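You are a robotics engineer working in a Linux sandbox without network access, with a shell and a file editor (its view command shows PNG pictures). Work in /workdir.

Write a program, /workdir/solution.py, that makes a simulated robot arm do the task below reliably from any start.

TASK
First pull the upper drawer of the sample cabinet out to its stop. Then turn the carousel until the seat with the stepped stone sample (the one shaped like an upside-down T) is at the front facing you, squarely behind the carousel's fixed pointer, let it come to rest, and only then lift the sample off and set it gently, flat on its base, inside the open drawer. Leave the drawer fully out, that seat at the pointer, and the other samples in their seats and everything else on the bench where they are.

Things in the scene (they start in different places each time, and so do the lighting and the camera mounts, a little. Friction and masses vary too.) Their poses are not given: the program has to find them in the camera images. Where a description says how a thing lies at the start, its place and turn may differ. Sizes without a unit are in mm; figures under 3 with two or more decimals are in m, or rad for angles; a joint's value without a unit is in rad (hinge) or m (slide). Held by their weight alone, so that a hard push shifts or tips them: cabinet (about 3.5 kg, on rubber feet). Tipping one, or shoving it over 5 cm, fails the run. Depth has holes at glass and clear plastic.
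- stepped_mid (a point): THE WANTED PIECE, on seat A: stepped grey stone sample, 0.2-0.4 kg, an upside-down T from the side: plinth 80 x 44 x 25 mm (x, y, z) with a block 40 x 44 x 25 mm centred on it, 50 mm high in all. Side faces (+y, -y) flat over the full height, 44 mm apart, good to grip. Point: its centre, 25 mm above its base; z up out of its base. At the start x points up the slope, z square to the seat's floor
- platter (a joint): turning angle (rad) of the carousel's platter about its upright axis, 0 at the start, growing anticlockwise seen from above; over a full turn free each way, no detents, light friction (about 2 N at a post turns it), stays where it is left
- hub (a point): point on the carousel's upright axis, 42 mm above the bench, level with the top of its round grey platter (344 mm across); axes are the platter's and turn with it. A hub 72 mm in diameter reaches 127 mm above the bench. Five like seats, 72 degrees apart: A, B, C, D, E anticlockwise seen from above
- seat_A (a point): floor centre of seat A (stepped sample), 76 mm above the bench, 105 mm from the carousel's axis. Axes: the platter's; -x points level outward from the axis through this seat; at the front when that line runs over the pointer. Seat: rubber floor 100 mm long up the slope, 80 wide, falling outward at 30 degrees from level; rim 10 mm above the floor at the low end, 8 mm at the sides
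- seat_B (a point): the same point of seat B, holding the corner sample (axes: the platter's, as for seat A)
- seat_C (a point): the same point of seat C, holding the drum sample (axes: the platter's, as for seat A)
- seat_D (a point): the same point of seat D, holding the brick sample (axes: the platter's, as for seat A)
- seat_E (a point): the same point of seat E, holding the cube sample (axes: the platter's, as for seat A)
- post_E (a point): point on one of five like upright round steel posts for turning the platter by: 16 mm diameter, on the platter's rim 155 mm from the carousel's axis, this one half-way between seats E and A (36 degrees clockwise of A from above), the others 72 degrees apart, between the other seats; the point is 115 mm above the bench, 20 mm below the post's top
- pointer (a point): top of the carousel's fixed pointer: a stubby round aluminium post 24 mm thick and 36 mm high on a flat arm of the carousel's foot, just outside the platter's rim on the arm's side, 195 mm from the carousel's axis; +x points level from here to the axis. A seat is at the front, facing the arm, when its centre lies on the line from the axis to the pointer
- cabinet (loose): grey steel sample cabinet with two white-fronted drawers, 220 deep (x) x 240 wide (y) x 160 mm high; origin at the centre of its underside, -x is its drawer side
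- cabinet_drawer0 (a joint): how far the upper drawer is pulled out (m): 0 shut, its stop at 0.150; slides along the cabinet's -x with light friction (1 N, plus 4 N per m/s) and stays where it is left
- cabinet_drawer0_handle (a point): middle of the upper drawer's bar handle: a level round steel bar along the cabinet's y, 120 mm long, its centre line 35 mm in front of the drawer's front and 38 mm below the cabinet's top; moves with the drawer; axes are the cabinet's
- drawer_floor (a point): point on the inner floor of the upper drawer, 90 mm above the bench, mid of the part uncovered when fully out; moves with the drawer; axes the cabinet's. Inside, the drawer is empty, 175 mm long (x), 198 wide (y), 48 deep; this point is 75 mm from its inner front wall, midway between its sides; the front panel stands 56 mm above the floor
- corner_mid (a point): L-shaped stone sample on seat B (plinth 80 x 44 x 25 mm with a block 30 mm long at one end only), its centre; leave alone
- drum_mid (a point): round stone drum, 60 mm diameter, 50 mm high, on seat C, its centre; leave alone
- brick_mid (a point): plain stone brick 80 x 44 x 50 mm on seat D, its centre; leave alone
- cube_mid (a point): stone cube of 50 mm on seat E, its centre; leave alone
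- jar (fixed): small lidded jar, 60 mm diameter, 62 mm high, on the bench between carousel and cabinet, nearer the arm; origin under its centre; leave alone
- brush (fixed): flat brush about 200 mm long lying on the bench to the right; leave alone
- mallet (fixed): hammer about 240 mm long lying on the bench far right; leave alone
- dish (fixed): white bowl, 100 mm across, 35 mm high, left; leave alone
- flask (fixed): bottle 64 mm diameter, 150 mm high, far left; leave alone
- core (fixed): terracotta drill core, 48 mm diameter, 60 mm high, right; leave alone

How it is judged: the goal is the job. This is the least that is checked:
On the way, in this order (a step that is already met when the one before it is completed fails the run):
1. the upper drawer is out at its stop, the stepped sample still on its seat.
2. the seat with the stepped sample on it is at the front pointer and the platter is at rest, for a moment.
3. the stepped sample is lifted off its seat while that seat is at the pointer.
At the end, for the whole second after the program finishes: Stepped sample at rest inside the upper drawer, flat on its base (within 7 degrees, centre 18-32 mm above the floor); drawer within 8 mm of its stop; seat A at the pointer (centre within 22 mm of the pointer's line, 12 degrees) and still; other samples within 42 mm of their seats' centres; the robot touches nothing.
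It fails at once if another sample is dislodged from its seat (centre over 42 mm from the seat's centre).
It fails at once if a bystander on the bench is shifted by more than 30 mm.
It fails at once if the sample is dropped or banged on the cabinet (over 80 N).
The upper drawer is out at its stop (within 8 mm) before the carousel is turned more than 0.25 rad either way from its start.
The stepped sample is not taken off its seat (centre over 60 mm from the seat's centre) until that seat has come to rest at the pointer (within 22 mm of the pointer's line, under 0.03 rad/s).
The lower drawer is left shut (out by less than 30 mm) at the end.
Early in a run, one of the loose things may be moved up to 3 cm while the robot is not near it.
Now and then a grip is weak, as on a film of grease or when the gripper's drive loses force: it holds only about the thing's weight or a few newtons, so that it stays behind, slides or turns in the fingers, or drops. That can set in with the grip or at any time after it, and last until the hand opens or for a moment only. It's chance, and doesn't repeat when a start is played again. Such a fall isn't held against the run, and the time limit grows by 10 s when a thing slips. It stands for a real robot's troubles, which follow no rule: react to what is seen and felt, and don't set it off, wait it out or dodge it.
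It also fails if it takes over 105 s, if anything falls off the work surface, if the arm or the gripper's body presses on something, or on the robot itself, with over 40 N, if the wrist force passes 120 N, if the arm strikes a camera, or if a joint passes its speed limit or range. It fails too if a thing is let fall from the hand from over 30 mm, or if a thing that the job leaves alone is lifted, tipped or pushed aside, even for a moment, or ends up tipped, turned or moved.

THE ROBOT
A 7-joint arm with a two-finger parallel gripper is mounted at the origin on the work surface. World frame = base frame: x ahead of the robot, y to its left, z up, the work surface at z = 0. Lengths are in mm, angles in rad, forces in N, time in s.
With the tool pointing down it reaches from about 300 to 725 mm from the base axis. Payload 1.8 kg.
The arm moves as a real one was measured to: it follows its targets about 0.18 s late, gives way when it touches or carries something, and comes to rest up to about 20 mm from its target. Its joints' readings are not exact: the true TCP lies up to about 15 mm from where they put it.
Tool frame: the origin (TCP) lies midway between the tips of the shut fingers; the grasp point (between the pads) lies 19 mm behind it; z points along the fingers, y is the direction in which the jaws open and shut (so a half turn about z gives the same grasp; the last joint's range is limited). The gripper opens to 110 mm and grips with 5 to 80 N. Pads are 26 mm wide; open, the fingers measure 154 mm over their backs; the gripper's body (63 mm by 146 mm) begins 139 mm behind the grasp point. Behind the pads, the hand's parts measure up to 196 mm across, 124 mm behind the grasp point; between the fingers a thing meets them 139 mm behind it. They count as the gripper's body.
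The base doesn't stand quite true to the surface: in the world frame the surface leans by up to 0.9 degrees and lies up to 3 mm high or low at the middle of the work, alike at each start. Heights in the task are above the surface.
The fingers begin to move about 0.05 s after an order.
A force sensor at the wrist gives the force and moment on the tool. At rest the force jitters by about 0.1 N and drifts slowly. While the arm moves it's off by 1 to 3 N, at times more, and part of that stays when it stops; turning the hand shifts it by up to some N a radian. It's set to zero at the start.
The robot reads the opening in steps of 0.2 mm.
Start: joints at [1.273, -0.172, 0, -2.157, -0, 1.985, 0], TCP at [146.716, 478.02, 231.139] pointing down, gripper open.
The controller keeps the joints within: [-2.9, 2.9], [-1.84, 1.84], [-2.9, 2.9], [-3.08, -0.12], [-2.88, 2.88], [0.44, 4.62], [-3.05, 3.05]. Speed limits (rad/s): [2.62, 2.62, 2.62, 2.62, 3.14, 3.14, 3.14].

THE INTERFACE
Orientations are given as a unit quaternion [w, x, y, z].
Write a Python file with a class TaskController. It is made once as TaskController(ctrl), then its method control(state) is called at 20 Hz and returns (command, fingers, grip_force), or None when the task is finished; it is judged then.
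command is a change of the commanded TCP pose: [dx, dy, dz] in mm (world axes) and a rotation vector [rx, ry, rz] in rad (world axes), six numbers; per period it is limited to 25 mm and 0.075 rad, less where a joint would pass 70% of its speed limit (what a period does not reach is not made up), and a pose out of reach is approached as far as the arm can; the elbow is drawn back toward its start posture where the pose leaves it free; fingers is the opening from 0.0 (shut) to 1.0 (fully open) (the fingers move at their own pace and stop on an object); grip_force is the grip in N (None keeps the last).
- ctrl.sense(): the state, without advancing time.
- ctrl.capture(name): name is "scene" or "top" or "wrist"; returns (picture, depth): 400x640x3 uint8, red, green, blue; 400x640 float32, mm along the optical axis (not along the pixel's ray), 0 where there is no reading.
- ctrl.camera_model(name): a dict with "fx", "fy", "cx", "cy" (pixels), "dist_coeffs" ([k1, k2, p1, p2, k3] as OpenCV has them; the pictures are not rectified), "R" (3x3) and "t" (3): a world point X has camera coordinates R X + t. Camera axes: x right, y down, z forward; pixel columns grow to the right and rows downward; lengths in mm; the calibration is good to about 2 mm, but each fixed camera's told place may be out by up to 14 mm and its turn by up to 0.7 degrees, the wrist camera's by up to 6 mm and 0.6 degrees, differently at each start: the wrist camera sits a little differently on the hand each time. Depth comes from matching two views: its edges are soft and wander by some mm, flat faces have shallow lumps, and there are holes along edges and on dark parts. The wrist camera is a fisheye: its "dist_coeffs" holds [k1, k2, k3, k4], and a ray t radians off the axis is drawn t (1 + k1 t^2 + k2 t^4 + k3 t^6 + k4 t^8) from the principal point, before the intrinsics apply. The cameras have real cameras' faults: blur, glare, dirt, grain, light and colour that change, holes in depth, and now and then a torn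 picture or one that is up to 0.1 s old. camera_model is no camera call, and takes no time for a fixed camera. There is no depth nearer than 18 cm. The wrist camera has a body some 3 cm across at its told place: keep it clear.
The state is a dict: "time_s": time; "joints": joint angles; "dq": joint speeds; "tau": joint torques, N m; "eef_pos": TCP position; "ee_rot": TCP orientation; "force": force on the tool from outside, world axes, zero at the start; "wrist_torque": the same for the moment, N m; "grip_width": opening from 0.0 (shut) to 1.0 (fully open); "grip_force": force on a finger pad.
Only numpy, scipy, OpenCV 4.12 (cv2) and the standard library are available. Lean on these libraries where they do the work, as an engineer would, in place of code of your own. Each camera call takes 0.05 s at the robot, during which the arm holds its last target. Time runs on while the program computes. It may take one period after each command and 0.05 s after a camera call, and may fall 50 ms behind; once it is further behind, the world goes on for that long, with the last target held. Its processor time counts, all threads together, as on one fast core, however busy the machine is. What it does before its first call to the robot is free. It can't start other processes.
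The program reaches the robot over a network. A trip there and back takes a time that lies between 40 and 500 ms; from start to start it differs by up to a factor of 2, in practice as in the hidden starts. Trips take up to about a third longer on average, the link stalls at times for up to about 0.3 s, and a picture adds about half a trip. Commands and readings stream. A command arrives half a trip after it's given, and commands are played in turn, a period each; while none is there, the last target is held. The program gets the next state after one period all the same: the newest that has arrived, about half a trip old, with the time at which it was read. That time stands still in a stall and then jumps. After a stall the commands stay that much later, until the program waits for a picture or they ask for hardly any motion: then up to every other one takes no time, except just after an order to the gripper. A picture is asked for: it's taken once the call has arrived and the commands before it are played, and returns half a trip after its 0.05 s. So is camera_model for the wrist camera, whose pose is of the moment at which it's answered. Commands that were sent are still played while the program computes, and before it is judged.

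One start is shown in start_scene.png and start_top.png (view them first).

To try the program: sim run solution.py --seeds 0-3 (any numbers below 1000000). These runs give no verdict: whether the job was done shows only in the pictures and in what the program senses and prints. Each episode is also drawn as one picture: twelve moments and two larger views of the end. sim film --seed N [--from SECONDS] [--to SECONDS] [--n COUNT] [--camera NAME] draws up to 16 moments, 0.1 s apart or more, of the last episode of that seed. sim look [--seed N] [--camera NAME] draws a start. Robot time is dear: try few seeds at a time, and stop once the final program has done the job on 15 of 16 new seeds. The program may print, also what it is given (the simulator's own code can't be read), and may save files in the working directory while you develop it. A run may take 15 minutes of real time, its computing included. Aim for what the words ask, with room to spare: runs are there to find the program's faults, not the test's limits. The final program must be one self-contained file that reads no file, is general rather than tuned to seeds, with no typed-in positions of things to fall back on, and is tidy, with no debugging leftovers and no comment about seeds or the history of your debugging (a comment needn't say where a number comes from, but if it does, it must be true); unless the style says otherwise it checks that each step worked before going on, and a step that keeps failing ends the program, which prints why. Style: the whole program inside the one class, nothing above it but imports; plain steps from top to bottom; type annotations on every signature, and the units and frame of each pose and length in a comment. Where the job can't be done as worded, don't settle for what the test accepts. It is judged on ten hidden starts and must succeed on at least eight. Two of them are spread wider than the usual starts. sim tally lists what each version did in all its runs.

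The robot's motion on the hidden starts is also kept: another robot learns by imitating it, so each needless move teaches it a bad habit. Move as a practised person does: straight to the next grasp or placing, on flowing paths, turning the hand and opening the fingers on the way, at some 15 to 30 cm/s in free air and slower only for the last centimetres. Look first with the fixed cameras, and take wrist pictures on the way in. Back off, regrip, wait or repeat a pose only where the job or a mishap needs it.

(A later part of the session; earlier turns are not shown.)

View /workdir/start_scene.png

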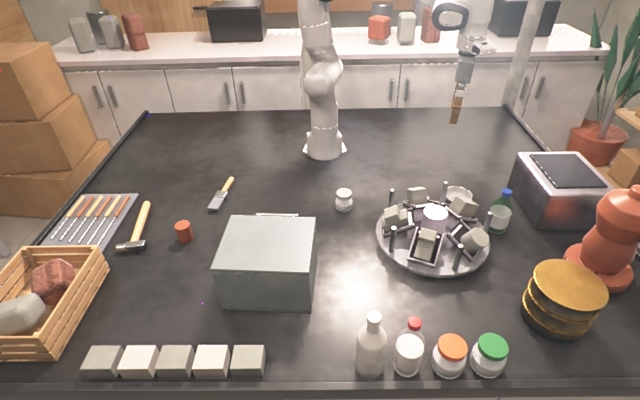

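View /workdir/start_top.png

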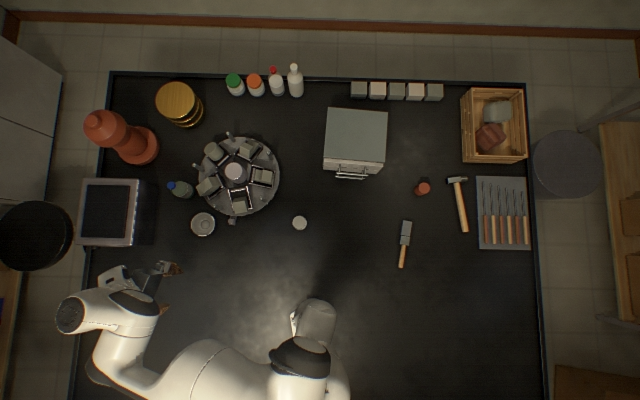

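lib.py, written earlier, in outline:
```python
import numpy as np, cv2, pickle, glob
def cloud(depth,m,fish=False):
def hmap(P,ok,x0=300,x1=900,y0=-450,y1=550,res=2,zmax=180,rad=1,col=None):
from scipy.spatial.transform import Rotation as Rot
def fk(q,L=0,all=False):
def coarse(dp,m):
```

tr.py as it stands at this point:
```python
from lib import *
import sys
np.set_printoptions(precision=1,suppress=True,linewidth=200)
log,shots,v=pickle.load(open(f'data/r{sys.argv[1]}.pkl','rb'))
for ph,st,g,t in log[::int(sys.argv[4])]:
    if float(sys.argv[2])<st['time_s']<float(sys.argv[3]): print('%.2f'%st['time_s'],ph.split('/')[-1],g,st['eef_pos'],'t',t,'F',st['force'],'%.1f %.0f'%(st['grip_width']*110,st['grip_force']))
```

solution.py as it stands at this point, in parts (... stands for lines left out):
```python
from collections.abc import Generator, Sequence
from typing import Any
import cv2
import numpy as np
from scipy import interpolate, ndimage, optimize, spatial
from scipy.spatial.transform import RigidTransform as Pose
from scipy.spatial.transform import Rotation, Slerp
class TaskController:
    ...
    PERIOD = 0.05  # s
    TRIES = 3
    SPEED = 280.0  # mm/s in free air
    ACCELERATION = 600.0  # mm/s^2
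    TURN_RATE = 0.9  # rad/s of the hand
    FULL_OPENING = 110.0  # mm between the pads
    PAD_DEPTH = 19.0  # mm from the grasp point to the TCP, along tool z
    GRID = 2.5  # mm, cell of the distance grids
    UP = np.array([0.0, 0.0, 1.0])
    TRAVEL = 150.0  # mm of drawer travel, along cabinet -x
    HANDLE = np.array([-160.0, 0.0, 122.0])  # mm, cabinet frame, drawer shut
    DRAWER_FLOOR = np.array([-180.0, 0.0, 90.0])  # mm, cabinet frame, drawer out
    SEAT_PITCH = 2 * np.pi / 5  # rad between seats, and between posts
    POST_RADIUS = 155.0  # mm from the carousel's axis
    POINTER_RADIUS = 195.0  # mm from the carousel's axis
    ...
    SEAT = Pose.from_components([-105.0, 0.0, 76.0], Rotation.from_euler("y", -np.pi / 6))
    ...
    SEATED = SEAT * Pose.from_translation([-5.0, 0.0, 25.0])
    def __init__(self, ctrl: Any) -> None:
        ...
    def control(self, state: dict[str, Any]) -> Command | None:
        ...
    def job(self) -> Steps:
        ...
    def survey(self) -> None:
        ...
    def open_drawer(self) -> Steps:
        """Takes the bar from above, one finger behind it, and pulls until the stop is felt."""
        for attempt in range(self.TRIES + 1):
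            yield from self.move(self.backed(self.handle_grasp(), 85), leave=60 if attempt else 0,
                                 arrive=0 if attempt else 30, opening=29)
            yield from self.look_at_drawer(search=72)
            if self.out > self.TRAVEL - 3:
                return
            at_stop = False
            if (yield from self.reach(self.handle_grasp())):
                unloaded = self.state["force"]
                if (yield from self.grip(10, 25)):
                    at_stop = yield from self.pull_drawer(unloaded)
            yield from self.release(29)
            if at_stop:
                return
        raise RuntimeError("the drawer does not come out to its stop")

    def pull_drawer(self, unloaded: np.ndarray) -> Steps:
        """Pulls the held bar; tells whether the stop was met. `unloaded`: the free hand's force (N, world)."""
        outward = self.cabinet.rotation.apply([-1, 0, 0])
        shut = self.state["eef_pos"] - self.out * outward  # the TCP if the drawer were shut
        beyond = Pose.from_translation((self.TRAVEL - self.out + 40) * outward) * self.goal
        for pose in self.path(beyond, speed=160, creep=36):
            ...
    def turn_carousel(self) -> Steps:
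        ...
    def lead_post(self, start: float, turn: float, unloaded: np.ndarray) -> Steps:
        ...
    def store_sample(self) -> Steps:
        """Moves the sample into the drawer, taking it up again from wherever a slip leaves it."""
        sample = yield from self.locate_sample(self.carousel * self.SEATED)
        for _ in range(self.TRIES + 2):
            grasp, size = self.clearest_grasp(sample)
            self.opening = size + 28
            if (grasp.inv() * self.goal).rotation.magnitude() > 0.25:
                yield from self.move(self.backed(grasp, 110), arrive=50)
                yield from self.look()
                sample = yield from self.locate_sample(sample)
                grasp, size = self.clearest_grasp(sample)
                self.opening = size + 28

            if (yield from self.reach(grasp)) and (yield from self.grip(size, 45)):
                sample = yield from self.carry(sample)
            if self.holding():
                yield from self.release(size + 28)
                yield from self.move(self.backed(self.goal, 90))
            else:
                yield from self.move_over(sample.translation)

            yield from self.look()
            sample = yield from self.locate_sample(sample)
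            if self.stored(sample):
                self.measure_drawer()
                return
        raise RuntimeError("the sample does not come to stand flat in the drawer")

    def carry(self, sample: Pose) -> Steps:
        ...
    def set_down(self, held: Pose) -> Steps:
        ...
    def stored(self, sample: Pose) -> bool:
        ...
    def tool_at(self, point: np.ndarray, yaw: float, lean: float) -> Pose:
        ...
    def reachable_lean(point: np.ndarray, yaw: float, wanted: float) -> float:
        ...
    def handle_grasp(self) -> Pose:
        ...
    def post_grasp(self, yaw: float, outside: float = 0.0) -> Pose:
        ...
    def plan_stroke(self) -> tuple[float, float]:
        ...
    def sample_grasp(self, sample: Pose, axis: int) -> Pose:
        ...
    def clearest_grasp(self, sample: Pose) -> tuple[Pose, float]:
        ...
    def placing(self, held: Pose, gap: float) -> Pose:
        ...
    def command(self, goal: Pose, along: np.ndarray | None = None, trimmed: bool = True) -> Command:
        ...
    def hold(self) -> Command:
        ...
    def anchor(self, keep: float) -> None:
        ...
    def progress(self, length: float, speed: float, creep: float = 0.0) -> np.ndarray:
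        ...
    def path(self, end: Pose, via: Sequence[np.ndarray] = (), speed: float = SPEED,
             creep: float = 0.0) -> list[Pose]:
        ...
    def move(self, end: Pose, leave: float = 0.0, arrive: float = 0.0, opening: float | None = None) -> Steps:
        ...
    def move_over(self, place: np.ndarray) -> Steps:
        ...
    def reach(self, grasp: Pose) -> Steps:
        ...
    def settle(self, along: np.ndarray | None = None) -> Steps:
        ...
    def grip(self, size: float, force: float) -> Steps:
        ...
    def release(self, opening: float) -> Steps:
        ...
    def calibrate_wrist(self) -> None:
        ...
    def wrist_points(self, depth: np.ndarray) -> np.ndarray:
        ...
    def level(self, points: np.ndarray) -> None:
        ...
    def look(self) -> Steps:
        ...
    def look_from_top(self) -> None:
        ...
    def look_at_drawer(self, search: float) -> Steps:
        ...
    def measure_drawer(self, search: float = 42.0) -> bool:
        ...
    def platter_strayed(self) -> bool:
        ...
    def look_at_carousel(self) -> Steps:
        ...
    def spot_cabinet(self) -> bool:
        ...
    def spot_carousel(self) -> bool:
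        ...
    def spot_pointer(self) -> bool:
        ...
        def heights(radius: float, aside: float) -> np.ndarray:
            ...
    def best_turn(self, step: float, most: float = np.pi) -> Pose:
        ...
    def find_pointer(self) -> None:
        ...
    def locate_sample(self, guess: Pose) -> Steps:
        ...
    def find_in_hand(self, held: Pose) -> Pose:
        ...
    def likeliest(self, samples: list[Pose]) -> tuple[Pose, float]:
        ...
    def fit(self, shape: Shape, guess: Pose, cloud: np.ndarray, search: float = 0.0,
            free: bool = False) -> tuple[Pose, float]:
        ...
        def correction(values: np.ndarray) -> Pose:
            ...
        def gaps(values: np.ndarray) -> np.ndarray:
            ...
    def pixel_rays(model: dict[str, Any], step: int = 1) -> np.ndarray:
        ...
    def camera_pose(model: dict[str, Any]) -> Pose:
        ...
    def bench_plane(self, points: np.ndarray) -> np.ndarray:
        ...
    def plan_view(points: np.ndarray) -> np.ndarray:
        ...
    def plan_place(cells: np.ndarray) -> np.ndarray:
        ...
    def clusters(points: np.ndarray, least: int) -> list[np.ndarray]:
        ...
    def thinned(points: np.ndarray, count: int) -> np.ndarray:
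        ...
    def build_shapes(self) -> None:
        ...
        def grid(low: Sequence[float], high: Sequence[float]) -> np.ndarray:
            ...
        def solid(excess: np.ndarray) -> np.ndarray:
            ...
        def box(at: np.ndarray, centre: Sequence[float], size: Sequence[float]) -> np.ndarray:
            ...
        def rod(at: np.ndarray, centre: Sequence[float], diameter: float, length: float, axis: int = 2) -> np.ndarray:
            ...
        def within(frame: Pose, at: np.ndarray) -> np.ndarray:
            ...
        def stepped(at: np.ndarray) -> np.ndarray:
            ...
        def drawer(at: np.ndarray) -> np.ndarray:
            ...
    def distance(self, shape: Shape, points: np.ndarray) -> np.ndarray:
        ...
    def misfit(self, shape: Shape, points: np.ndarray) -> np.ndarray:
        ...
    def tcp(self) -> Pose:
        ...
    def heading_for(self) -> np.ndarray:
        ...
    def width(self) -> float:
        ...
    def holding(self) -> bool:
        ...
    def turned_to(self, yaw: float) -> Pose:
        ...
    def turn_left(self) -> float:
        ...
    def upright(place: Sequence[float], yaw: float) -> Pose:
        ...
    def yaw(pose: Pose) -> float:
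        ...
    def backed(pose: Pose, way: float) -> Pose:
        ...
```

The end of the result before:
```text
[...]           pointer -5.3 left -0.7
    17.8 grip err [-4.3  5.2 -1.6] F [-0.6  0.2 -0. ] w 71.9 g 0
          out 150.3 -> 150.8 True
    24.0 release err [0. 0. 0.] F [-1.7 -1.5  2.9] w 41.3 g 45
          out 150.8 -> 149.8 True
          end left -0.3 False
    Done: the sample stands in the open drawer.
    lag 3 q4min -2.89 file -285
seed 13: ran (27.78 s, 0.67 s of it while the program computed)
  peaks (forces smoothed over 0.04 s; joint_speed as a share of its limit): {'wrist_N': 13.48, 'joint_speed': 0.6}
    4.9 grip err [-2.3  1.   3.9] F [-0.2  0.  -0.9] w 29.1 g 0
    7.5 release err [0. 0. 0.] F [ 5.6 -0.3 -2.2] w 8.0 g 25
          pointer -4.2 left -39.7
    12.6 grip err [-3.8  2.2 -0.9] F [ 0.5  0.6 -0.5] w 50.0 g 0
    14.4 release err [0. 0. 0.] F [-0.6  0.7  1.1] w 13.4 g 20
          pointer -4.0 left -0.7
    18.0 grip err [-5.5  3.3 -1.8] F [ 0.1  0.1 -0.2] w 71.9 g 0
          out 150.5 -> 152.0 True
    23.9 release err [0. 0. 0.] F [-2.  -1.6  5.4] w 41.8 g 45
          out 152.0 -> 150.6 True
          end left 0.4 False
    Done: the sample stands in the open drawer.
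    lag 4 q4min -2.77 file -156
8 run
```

```bash
cd /workdir; cat > weak.py <<'E'
from lib import *
import os
for f in sorted(glob.glob('data/r*'),key=os.path.getmtime):
    log=pickle.load(open(f,'rb'))[0];o=[]
    for k in('pull_drawer','lead_post','carry'):
        g=[(l[1]['grip_force'],l[1]['grip_width']*110) for l in log if k in l[0]];o+=[k,np.min(g,0).round(1),np.max(g,0).round(1)] if g else []
    print(f,*o)
E
python3 weak.py
cat > inj.py <<'E'

_Logged=TaskController
class TaskController(_Logged):
    n=0;k=0
    def tamper(s,ph,r):
        if ph.endswith(PH): s.n+=1
        if s.n>=N and s.k<K:
            s.k+=1
            if s.k==1: print('INJECT',s.state['time_s'],s.goal.translation)
            return r[0],W/110,r[2]
        return r
E
t(){ (cat solution.py wrap.py; echo "PH,N,K,W=$1"; cat inj.py) > drop_test.py; sim run drop_test.py --seeds $2 > last.txt; head -2 last.txt; sed -n '/INJECT/,$p' last.txt | grep -v 'fit \(open\|empt\|draw\|carou\)'; }
t "'carry',7,7,48" 6; t "'carry',30,6,48" 8;  t "'carry',17,6,48" 9
```

```text
data/r235.pkl lead_post [19.9 13.4] [20.  13.9] carry [45.  41.8] [45.  41.8]
data/r-268.pkl lead_post [19.9 13.4] [20.  13.9] carry [44.7 42.1] [44.8 42.1]
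data/r-298.pkl pull_drawer [25.  8.] [25.1  8. ] lead_post [19.9 13.4] [20.  13.9] carry [45.  41.8] [45.  41.8]
data/r316.pkl pull_drawer [25.  8.] [25.  8.] lead_post [20.  13.4] [20.  13.7] carry [44.9 42.1] [44.9 42.1]
data/r-241.pkl pull_drawer [24.9  8. ] [25.  8.] lead_post [19.9 13.7] [20.  13.9] carry [44.9 42.1] [44.9 42.1]
data/r-297.pkl pull_drawer [25.  8.] [25.  8.] lead_post [19.9 13.4] [20.1 13.7] carry [44.7 42.1] [44.8 42.1]
data/r178.pkl pull_drawer [25.  8.] [25.1  8. ] lead_post [20.  13.4] [20.  13.7] carry [44.9 42.1] [44.9 42.1]
data/r317.pkl pull_drawer [25.  8.] [25.  8.] lead_post [20.  13.4] [20.  13.4] carry [44.8 42.1] [44.8 42.1]
data/r-198.pkl pull_drawer [25.  8.] [25.  8.] lead_post [19.9 13.4] [20.  13.9] carry [44.7 42.1] [44.7 42.1]
data/r-265.pkl pull_drawer [25.  8.] [25.  8.] lead_post [20.  13.4] [20.1 13.7] carry [20.5 41.6] [45.  42.8]
data/r192.pkl pull_drawer [25.  8.] [25.  8.] lead_post [20.  13.4] [20.  13.4] carry [44.8 41.8] [44.8 41.8]
data/r199.pkl pull_drawer [25.  8.] [25.  8.] lead_post [20.  13.4] [20.  13.4] carry [45.  41.8] [45.  41.8]
data/r-89.pkl pull_drawer [25.  8.] [25.  8.] lead_post [20.  13.4] [20.  13.4] carry [33.2 41.8] [44.9 42.1]
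data/r-156.pkl pull_drawer [24.9  8. ] [25.  8.] lead_post [20.  13.4] [20.  13.4] carry [44.9 41.8] [44.9 42.1]
data/r310.pkl pull_drawer [25.  8.] [25.  8.] lead_post [20.  13.4] [20.  13.7] carry [44.9 42.1] [44.9 42.1]
data/r208.pkl pull_drawer [25.  8.] [25.  8.] lead_post [20.  13.4] [20.  13.7] carry [23.  41.8] [45.2 42.8]
data/r-285.pkl pull_drawer [24.9  8. ] [25.  8.] lead_post [19.9 13.4] [20.  13.4] carry [32.7 41.3] [45.  42.1]
seed 6: ran (35.12 s, 1.1 s of it while the program computed)
  peaks (forces smoothed over 0.04 s; joint_speed as a share of its limit): {'wrist_N': 11.47, 'joint_speed': 0.54}
    INJECT 20.15 [460.6 196.2 125.7]
    21.1 move_over/move err [-24.  116.7 -40.8] F [-0.8  0.5  1. ] w 25.1 g 0
    22.3 look err [ 17.3 -23.9  -4.3] F [-1.   0.7  0.3] w 100.3 g 0
          fit sample_shape [463.4 191.3 192. ] [ -1.4 -24.9  -0.8] d [0. 0. 0.] 0.0
          likeliest 1 [463.4 191.3 192. ] [ -1.4 -24.9  -0.8] -2.0
          likeliest 13 [457.1 189.3 108.6] [176.8  30.1  -1.6] 1.0
          likeliest 13 [457.1 189.3 108.6] [176.8  30.1  -1.6] 1.0
    22.5 reach err [ 2.8 -3.8  0.7] F [-0.3  0.5  0.5] w 110.0 g 0
    25.0 reach/settle err [-8.5 -1.2 11.4] F [ 1.  -0.2 -0.3] w 71.9 g 0
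    25.8 grip err [-5.2 -1.   2.4] F [ 0.1 -0.   0.4] w 71.9 g 0
    26.2 carry err [-1.  1.  2.] F [-8.4 -1.9  7.5] w 41.8 g 45
    28.8 carry/look_at_drawer/look err [-7.3 -1.7  1.7] F [ 0.5 -1.  -3.8] w 41.8 g 45
          out 148.6 -> 150.1 True
          fit sample_shape [ 550.3 -187.7  200.3] [176.2   0.2  -1.1] d [-2.1 -1.3  0.2] 1.0
          likeliest 1 [ 550.3 -187.7  200.3] [176.2   0.2  -1.1] 1.0
    29.0 carry/set_down err [-2.6 -2.6  1. ] F [-0.3  0.1 -4.6] w 41.8 g 45
    31.3 release err [0. 0. 0.] F [-1.   0.   2.7] w 41.8 g 45
    31.6 move err [ 1.5  0.  -0.8] F [ 0.1 -0.4  0.3] w 56.0 g 0
    32.7 look err [ -0.4   5.  -24.2] F [-0.  -0.3 -0.2] w 71.9 g 0
          fit sample_shape [ 560.5 -190.2  127.8] [175.7   0.   -0.2] d [ 0.  -0.6 -0. ] 1.0
          likeliest 1 [ 560.5 -190.2  127.8] [175.7   0.   -0.2] 1.0
          out 150.1 -> 149.1 True
          end left 0.6 False
    Done: the sample stands in the open drawer.
    33.0  err [ 0.2  0.1 -1.3] F [0.5 0.3 0.5] w 71.9 g 0
    lag 4 q4min -2.77 file 190
seed 6 drawn, picture: /workdir/pics/film_27_6.png
1 run
seed 8: ran (35.2 s, 0.92 s of it while the program computed)
  peaks (forces smoothed over 0.04 s; joint_speed as a share of its limit): {'wrist_N': 9.03, 'joint_speed': 0.6}
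    INJECT 21.1917 [537.2 -30.9 218.8]
    21.8 move_over/move err [-20.1  43.1   5.2] F [-0.7 -0.2  0.6] w 28.1 g 0
    22.7 look err [25.  -8.8 -1.4] F [-1.2  0.   0.3] w 98.3 g 0
          fit sample_shape [542.8 -77.3 228.4] [-2.8 -5.3 -0.7] d [0. 0. 0.] 0.0
          likeliest 1 [542.8 -77.3 228.4] [-2.8 -5.3 -0.7] -2.0
          likeliest 13 [527.3 -19.3 175.5] [0.9 7.2 0.1] 0.92
          likeliest 13 [527.3 -19.3 175.5] [0.9 7.2 0.1] 0.92
    23.0 move err [3.  0.1 2.2] F [-1.   1.3 -0.7] w 110.0 g 0
    25.0 look err [-0.7 -2.8  6.4] F [1.3 1.6 0.1] w 71.9 g 0
          fit sample_shape [529.7 -20.  177.1] [1.4 7.6 0.2] d [ 2.3 -0.7  1.6] 1.0
          likeliest 1 [529.7 -20.  177.1] [1.4 7.6 0.2] 1.0
    25.2 reach err [-0.8 -0.  -3.6] F [ 0.2  0.7 -0.5] w 71.9 g 0
    26.7 reach/settle err [ 1.9 -0.3 27.6] F [-0.4  0.8  0.5] w 71.9 g 0
    27.0 grip err [-2.  -0.2  6.8] F [-0.6  0.9  0.1] w 71.9 g 0
    27.5 carry err [-2.5  0.1  2.1] F [-0.3  0.2  1.2] w 41.8 g 45
    28.9 carry/look_at_drawer/look err [-15.7   7.5  12.2] F [ 0.8 -0.8 -2.4] w 41.6 g 45
          out 149.2 -> 150.5 True
          fit sample_shape [ 560.3 -124.8  200.5] [-4.3  0.8  0.8] d [ 1.  -2.5 -1.8] 1.0
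          likeliest 1 [ 560.3 -124.8  200.5] [-4.3  0.8  0.8] 1.0
    29.2 carry/set_down err [-2.3 -1.6  7.4] F [ 0.3  1.1 -3.5] w 41.6 g 45
    31.6 release err [0. 0. 0.] F [-1.3  1.3  3.8] w 41.6 g 45
    31.9 move err [ 1.3 -0.2 -0.7] F [0.  0.5 0.4] w 60.5 g 0
    32.9 look err [  1.2  -1.1 -17.4] F [0.1 0.7 1.3] w 71.9 g 0
          fit sample_shape [ 566.4 -124.8  123.7] [-2.8  0.1  0.2] d [ 0.3 -0.5  0.2] 1.0
          likeliest 1 [ 566.4 -124.8  123.7] [-2.8  0.1  0.2] 1.0
          out 150.5 -> 149.3 True
          end left 0.7 False
    Done: the sample stands in the open drawer.
    33.2  err [ 0.3 -0.1  0. ] F [-0.   0.5  0.4] w 71.9 g 0
    lag 5 q4min -2.76 file 200
seed 8 drawn, picture: /workdir/pics/film_28_8.png
1 run
seed 9: ran (34.6 s, 1.43 s of it while the program computed)
  peaks (forces smoothed over 0.04 s; joint_speed as a share of its limit): {'wrist_N': 11.51, 'joint_speed': 0.5}
    INJECT 19.0167 [ 416.3 -234.5  216.7]
    19.6 move_over/move err [-11.4 -85.7   2.4] F [-2.1 -1.  -0.1] w 18.9 g 0
    20.7 look err [14.7 10.9 -3.1] F [-0.3 -0.8 -0. ] w 107.3 g 0
          fit sample_shape [ 437.3 -170.9  232.7] [  7.7 -19.   -0.8] d [0. 0. 0.] 0.0
          likeliest 1 [ 437.3 -170.9  232.7] [  7.7 -19.   -0.8] -2.0
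          likeliest 13 [ 276.3 -207.7   33.3] [32.1 -0.5 -0.1] 1.0
          likeliest 13 [ 276.3 -207.7   33.3] [32.1 -0.5 -0.1] 1.0
    21.0 move err [0.6 0.  0.3] F [-0.6 -1.  -0.1] w 110.0 g 0
    23.2 look err [-2.  10.2 10.7] F [-0.2 -0.4 -0.6] w 71.9 g 0
          fit sample_shape [ 281.1 -207.    32.1] [28.7  0.4 -0.2] d [ 4.8  0.6 -1.2] 1.0
          likeliest 1 [ 281.1 -207.    32.1] [28.7  0.4 -0.2] 1.0
    23.5 reach err [-0.2  0.6  0.4] F [-0.  -0.4 -0.2] w 71.9 g 0
    25.1 reach/settle err [ 3.   1.1 12.3] F [-0.7 -0.3 -0.1] w 71.9 g 0
    25.1 grip err [2.4 0.9 9.5] F [-0.7  0.2 -0.3] w 71.9 g 0
    25.5 carry err [1.7 0.1 3.9] F [-0.4  0.8  4.6] w 42.1 g 45
    28.6 carry/look_at_drawer/look err [-6.8  4.   2.5] F [ 0.1  0.2 -3.7] w 42.1 g 45
          out 149.1 -> 151.0 True
          fit sample_shape [503.1 151.6 199.8] [8.1 1.6 0.4] d [ 1.1  1.8 -1.5] 1.0
          likeliest 1 [503.1 151.6 199.8] [8.1 1.6 0.4] 0.96
    28.8 carry/set_down err [-0.8  2.   1.1] F [-0.1 -0.4 -3.5] w 42.1 g 45
    31.0 release err [0. 0. 0.] F [-1.8 -0.   2.5] w 42.1 g 45
    31.3 move err [ 0.5  0.2 -0.7] F [-0.3 -0.5  0.1] w 53.8 g 0
    32.3 look err [ -0.4  -1.6 -15.9] F [-0.7 -0.7  0.7] w 71.9 g 0
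          fit sample_shape [513.3 141.  123.5] [ 6.5 -0.1 -0.5] d [-0.2 -2.5  0.6] 1.0
          likeliest 1 [513.3 141.  123.5] [ 6.5 -0.1 -0.5] 1.0
          out 151.0 -> 150.0 True
          end left 0.2 False
    Done: the sample stands in the open drawer.
    32.6  err [ 0.2  0.3 -0.1] F [-0.6 -0.3  0.3] w 71.9 g 0
    lag 4 q4min -2.79 file -266
seed 9 drawn, picture: /workdir/pics/film_29_9.png
1 run
```

View /workdir/pics/film_29_9.png

```bash
cd /workdir; python3 tr.py 208 26.3 27.9 1; sed -i 's/self.backed(grasp, 110), arrive=50/self.backed(grasp, 110), arrive=80/' solution.py
cat > inj2.py <<'E'

_Logged=TaskController
class TaskController(_Logged):
    first=True
    def carry(s,sample):
        if not s.first: return (yield from super().carry(sample))
        s.first=False
        held=s.tcp().inv()*sample
        end=Pose.from_components([400,20,75],Rotation.from_euler('x',1.05))*held.inv()
        for p in s.path(end,[np.r_[s.goal.translation[:2],230],np.r_[end.translation[:2],230]]): yield s.command(p,trimmed=False)
        for _ in range(8): yield s.hold()
        print('INJECT'); yield from s.release(100)
        for _ in range(8): yield s.hold()
        return s.tcp()*held
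E
cat > inj3.py <<'E'

_Logged=TaskController
class TaskController(_Logged):
    def carry(s,sample):
        print('INJECT')
        return (yield from super().carry(sample*Pose.from_components([0,0,8],Rotation.from_euler('y',-0.6))))
E
t(){ cat solution.py wrap.py $1 > drop_test.py; sim run drop_test.py --seeds $2 > last.txt; head -2 last.txt; sed -n '/INJECT/,$p' last.txt | grep -v 'fit '; }
t inj2.py 10; t inj3.py 11
```

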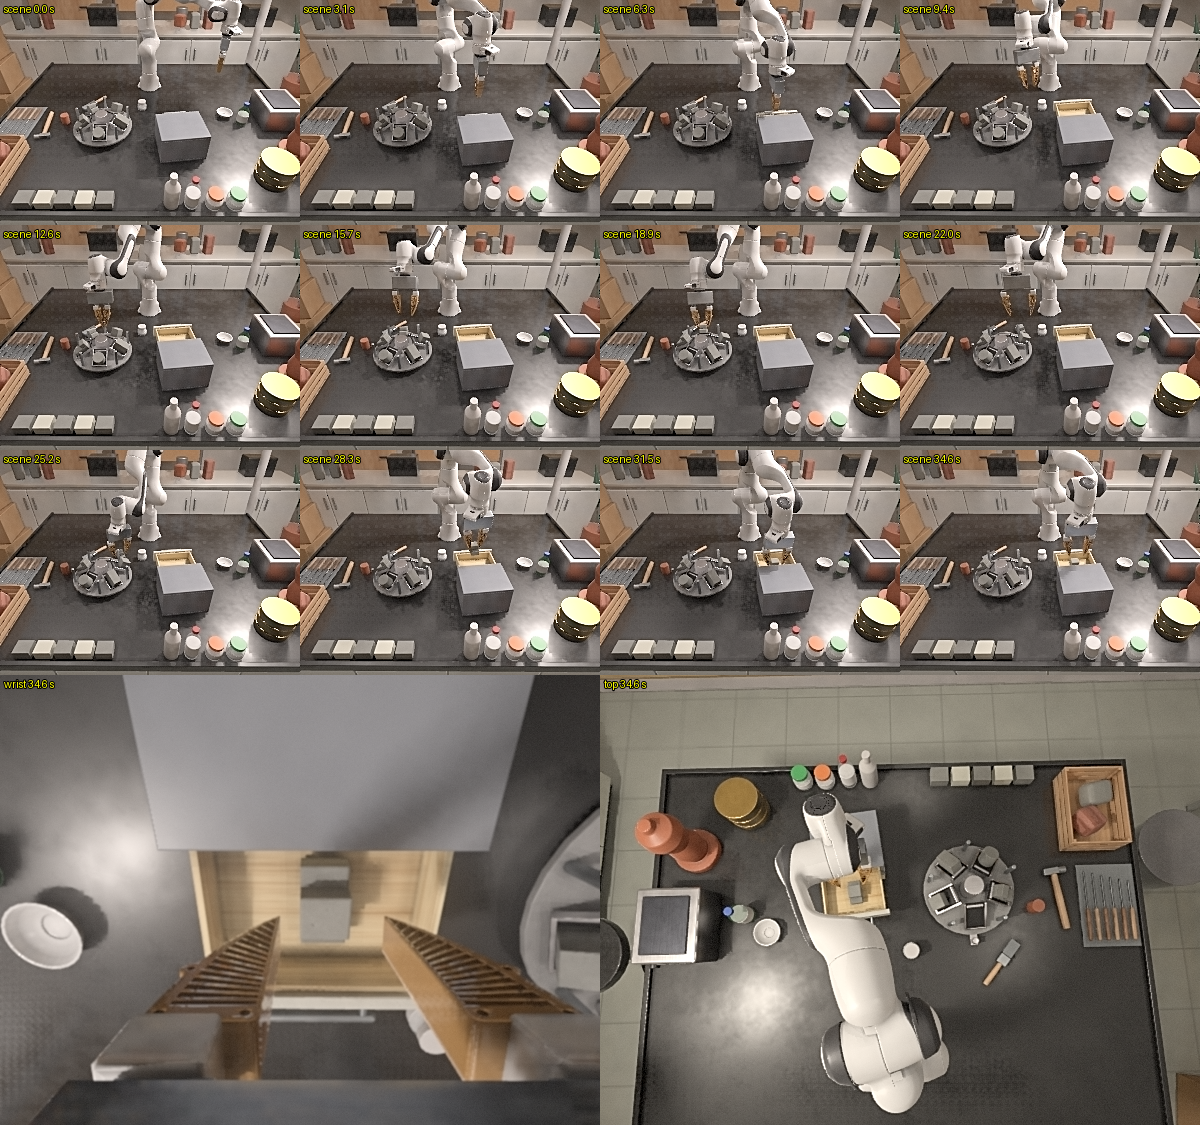

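```text
26.34 set_down [ 517.8 -323.5  121.8] [ 508.6 -316.5  161.3] t [ 4.3 -3.8  8. ] F [-0.4 -1.  -2.6] 41.8 45
26.40 set_down [ 517.8 -323.5  120.6] [ 509.3 -318.   153.4] t [ 4.5 -3.9  8. ] F [-0.2 -0.6 -2.5] 41.8 45
26.45 set_down [ 517.8 -323.5  119.5] [ 509.9 -318.9  146.3] t [ 4.6 -3.9  8. ] F [-0.6 -0.5 -3.1] 41.8 45
26.50 set_down [ 517.8 -323.5  118.5] [ 510.5 -319.5  139.4] t [ 4.7 -3.9  8.1] F [-0.2 -0.5 -3.5] 41.8 45
26.55 set_down [ 517.8 -323.5  117.5] [ 511.  -319.9  133. ] t [ 4.8 -4.   8.2] F [ 1.  0. -4.] 41.8 45
26.60 set_down [ 517.8 -323.5  116.5] [ 511.5 -320.   127.4] t [ 5.  -4.1  8.5] F [ 1.1 -0.3 -4.5] 41.8 45
26.65 set_down [ 517.8 -323.5  115.5] [ 511.9 -320.   122.9] t [ 5.2 -4.3  8.8] F [ 0.4  0.2 -4. ] 41.8 45
26.70 set_down [ 517.8 -323.5  114.5] [ 512.2 -319.8  119.5] t [ 5.5 -4.5  9.3] F [ 0.6 -0.7 -3.9] 41.8 45
26.75 set_down [ 517.8 -323.5  113.5] [ 512.6 -319.6  117.1] t [ 5.8 -4.8  9.8] F [ 0.1  0.1 -4.1] 41.8 45
26.80 set_down [ 517.8 -323.5  112.5] [ 512.9 -319.4  115.7] t [ 6.2 -5.3 10.2] F [ 0.3 -0.1 -4.1] 41.8 45
26.85 set_down [ 517.8 -323.5  111.5] [ 513.2 -319.2  115.1] t [ 6.5 -5.8 10.3] F [-0.1 -0.2 -4.1] 41.8 45
26.90 set_down [ 517.8 -323.5  110.5] [ 513.6 -319.1  114.9] t [ 6.9 -6.3 10.3] F [-0.1 -0.  -3.5] 41.8 45
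26.95 set_down [ 517.8 -323.5  109.5] [ 514.  -319.   114.9] t [ 7.2 -6.8 10.3] F [ 0.1 -0.2 -3.6] 41.8 45
27.00 set_down [ 517.8 -323.5  108.5] [ 514.3 -319.   114.9] t [ 7.4 -7.2 10.3] F [-0.1  0.  -3.5] 41.8 45
27.05 set_down [ 517.8 -323.5  107.5] [ 514.7 -319.   114.9] t [ 7.6 -7.7 10.1] F [-0.  -0.2 -3.3] 41.8 45
27.09 set_down [ 517.8 -323.5  106.5] [ 515.  -319.   114.8] t [ 7.8 -8.2  9.9] F [-0.2 -0.2 -3.4] 41.8 45
27.15 set_down [ 517.8 -323.5  105.5] [ 515.3 -319.   114.6] t [ 8.  -8.7  9.6] F [ 0.  -0.1 -3. ] 41.8 45
27.19 set_down [ 517.8 -323.5  104.5] [ 515.6 -319.   114.4] t [ 8.1 -9.1  9.3] F [ 0.2  0.1 -3. ] 41.8 45
27.25 set_down [ 517.8 -323.5  103.5] [ 515.9 -319.1  113.9] t [ 8.2 -9.5  9. ] F [ 0.2  0.1 -3.6] 41.8 45
27.30 set_down [ 517.8 -323.5  102.5] [ 516.3 -319.3  113.3] t [ 8.3 -9.9  8.7] F [ 0.3  0.1 -3. ] 41.8 45
27.35 set_down [ 517.8 -323.5  101.5] [ 516.6 -319.5  112.4] t [  8.3 -10.3   8.4] F [ 0.4 -0.1 -3.3] 41.8 45
27.40 set_down [ 517.8 -323.5  100.5] [ 516.9 -319.8  111.4] t [  8.3 -10.6   8.3] F [ 0.   0.1 -3.9] 41.8 45
27.45 set_down [ 517.8 -323.5   99.5] [ 517.2 -320.2  110.2] t [  8.3 -10.8   8.2] F [ 0.   0.2 -3.2] 41.8 45
27.50 release [ 517.5 -320.6  109.1] [ 517.5 -320.6  109.1] t [0. 0. 0.] F [-2.7  2.7  6. ] 41.8 45
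27.55 release [ 517.5 -320.6  109.1] [ 518.1 -320.6  109.4] t [0. 0. 0.] F [ 0.1  0.1 -1.6] 41.8 45
27.60 release [ 517.5 -320.6  109.1] [ 518.3 -320.8  109.3] t [0. 0. 0.] F [-1.3  1.7  1.9] 41.8 45
27.65 release [ 517.5 -320.6  109.1] [ 518.5 -320.7  109.3] t [0. 0. 0.] F [-1.   1.6  1.8] 41.8 45
27.71 release [ 517.5 -320.6  109.1] [ 518.6 -320.8  109.2] t [0. 0. 0.] F [-1.   1.7  2.5] 41.8 45
27.75 release [ 517.5 -320.6  109.1] [ 518.7 -320.7  109.2] t [0. 0. 0.] F [ 0.4 -0.3  0.3] 46.5 0
27.80 move [ 517.5 -320.6  109.5] [ 519.  -321.2  108.9] t [0. 0. 0.] F [-0.1 -0.4  0.8] 60.7 0
27.85 move [ 517.5 -320.5  110.7] [ 519.2 -321.   108.3] t [0. 0. 0.] F [-0.  -0.5  0.2] 67.9 0
seed 10: ran (41.01 s, 1.02 s of it while the program computed)
  peaks (forces smoothed over 0.04 s; joint_speed as a share of its limit): {'wrist_N': 11.22, 'joint_speed': 0.69}
    INJECT
    25.1 carry/release err [0. 0. 0.] F [2.6 0.2 3.1] w 42.1 g 45
    25.4 carry err [ 0.  -0.2 -1.2] F [2.2 1.1 3.6] w 61.7 g 1
    25.8 move_over/move err [4.5 0.9 0.1] F [2.1 0.5 6.3] w 100.0 g 0
    27.6 look err [  9.9   3.  -11.1] F [-0.5  0.9  0.9] w 110.0 g 0
          likeliest 1 [406.8   9.9  74.7] [13.5  0.5 91.8] -1.64
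          likeliest 13 [411.3  25.9  27.9] [-8.6  0.3  0.2] 1.0
          likeliest 13 [411.3  25.9  27.9] [-8.6  0.3  0.2] 1.0
    27.8 move err [0.1 5.9 0.4] F [-0.1  0.7  0.5] w 110.0 g 0
    29.8 look err [-9.4 -1.5  7.5] F [-0.4  0.1 -0.3] w 71.9 g 0
          likeliest 1 [413.8  27.8  27.7] [-11.8  -0.    0.1] 0.99
    30.1 reach err [-1.8 -0.1 -0.4] F [ 0.4 -0.2  0. ] w 71.9 g 0
    31.6 reach/settle err [ 1.3 -0.6  9.6] F [ 0.4  0.1 -0.2] w 71.9 g 0
    31.8 grip err [ 1.3 -0.8  4.2] F [ 0.6  0.1 -0.3] w 71.9 g 0
    32.1 carry/carry err [ 1.7 -0.2  0.6] F [-0.7 -0.6  3.4] w 42.1 g 45
    34.9 carry/carry/look_at_drawer/look err [-9.4  6.2  3.5] F [ 0.6 -1.7 -2.5] w 42.1 g 45
          out 150.7 -> 151.0 True
          likeliest 1 [ 505.9 -312.7  189. ] [2.4 0.4 1.8] 1.0
    35.2 carry/carry/set_down err [-2.3 -3.4  3.1] F [-0.2 -0.6 -4.2] w 42.1 g 45
    37.4 release err [0. 0. 0.] F [-1.4  1.6  3.4] w 42.1 g 45
    37.7 move err [ 1.1  0.2 -0.7] F [ 0.9 -0.4  0. ] w 51.3 g 0
    38.7 look err [  3.8   3.7 -20.3] F [ 0.4 -0.3  0.6] w 71.9 g 0
          likeliest 1 [ 517.2 -320.8  119.1] [3.  0.2 0.2] 1.0
          out 151.0 -> 150.0 True
          end left 2.0 False
    Done: the sample stands in the open drawer.
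    39.0  err [ 0.3 -0.2  0.1] F [-0.3  0.2  0.3] w 71.9 g 0
    lag 4 q4min -2.76 file 210
seed 10 drawn, picture: /workdir/pics/film_30_10.png
1 run
seed 11: ran (28.92 s, 0.52 s of it while the program computed)
  peaks (forces smoothed over 0.04 s; joint_speed as a share of its limit): {'wrist_N': 11.42, 'joint_speed': 0.57}
    INJECT
    19.6 carry/carry err [ 0.  -0.6  1.3] F [-1.4 -1.6  2.9] w 42.1 g 45
    22.3 carry/carry/look_at_drawer/look err [-5.5 -2.6  4.7] F [ 0.2 -0.9 -1.8] w 42.1 g 45
          out 146.8 -> 99.4 True
          likeliest 1 [474.4 -86.9 189.1] [ -7.1 -56.7   5.2] -0.28
          likeliest 2 [462.  -88.6 191. ] [-6.3 29.6  1.1] 0.96
    22.6 carry/carry/set_down err [-2.1 -4.   1.2] F [ 0.2 -0.  -2.6] w 42.1 g 45
    25.2 release err [0. 0. 0.] F [10.1 -0.9  2.6] w 42.1 g 45
    25.5 move err [-8.2  0.8 -9.1] F [-2.9 -0.7 -1.1] w 62.7 g 0
    26.5 look err [  1.7  -2.4 -18.6] F [-0.1 -0.3  1.3] w 71.9 g 0
          likeliest 1 [435.8 -95.5 121.2] [-6.4  0.8 -0.3] 0.98
          out 99.4 -> 149.6 True
          end left -0.0 False
    Done: the sample stands in the open drawer.
    26.8  err [ 0.3 -0.1 -0.2] F [0.1 0.1 0.8] w 71.9 g 0
    lag 5 q4min -2.76 file 310
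seed 11 drawn, picture: /workdir/pics/film_31_11.png
1 run
```

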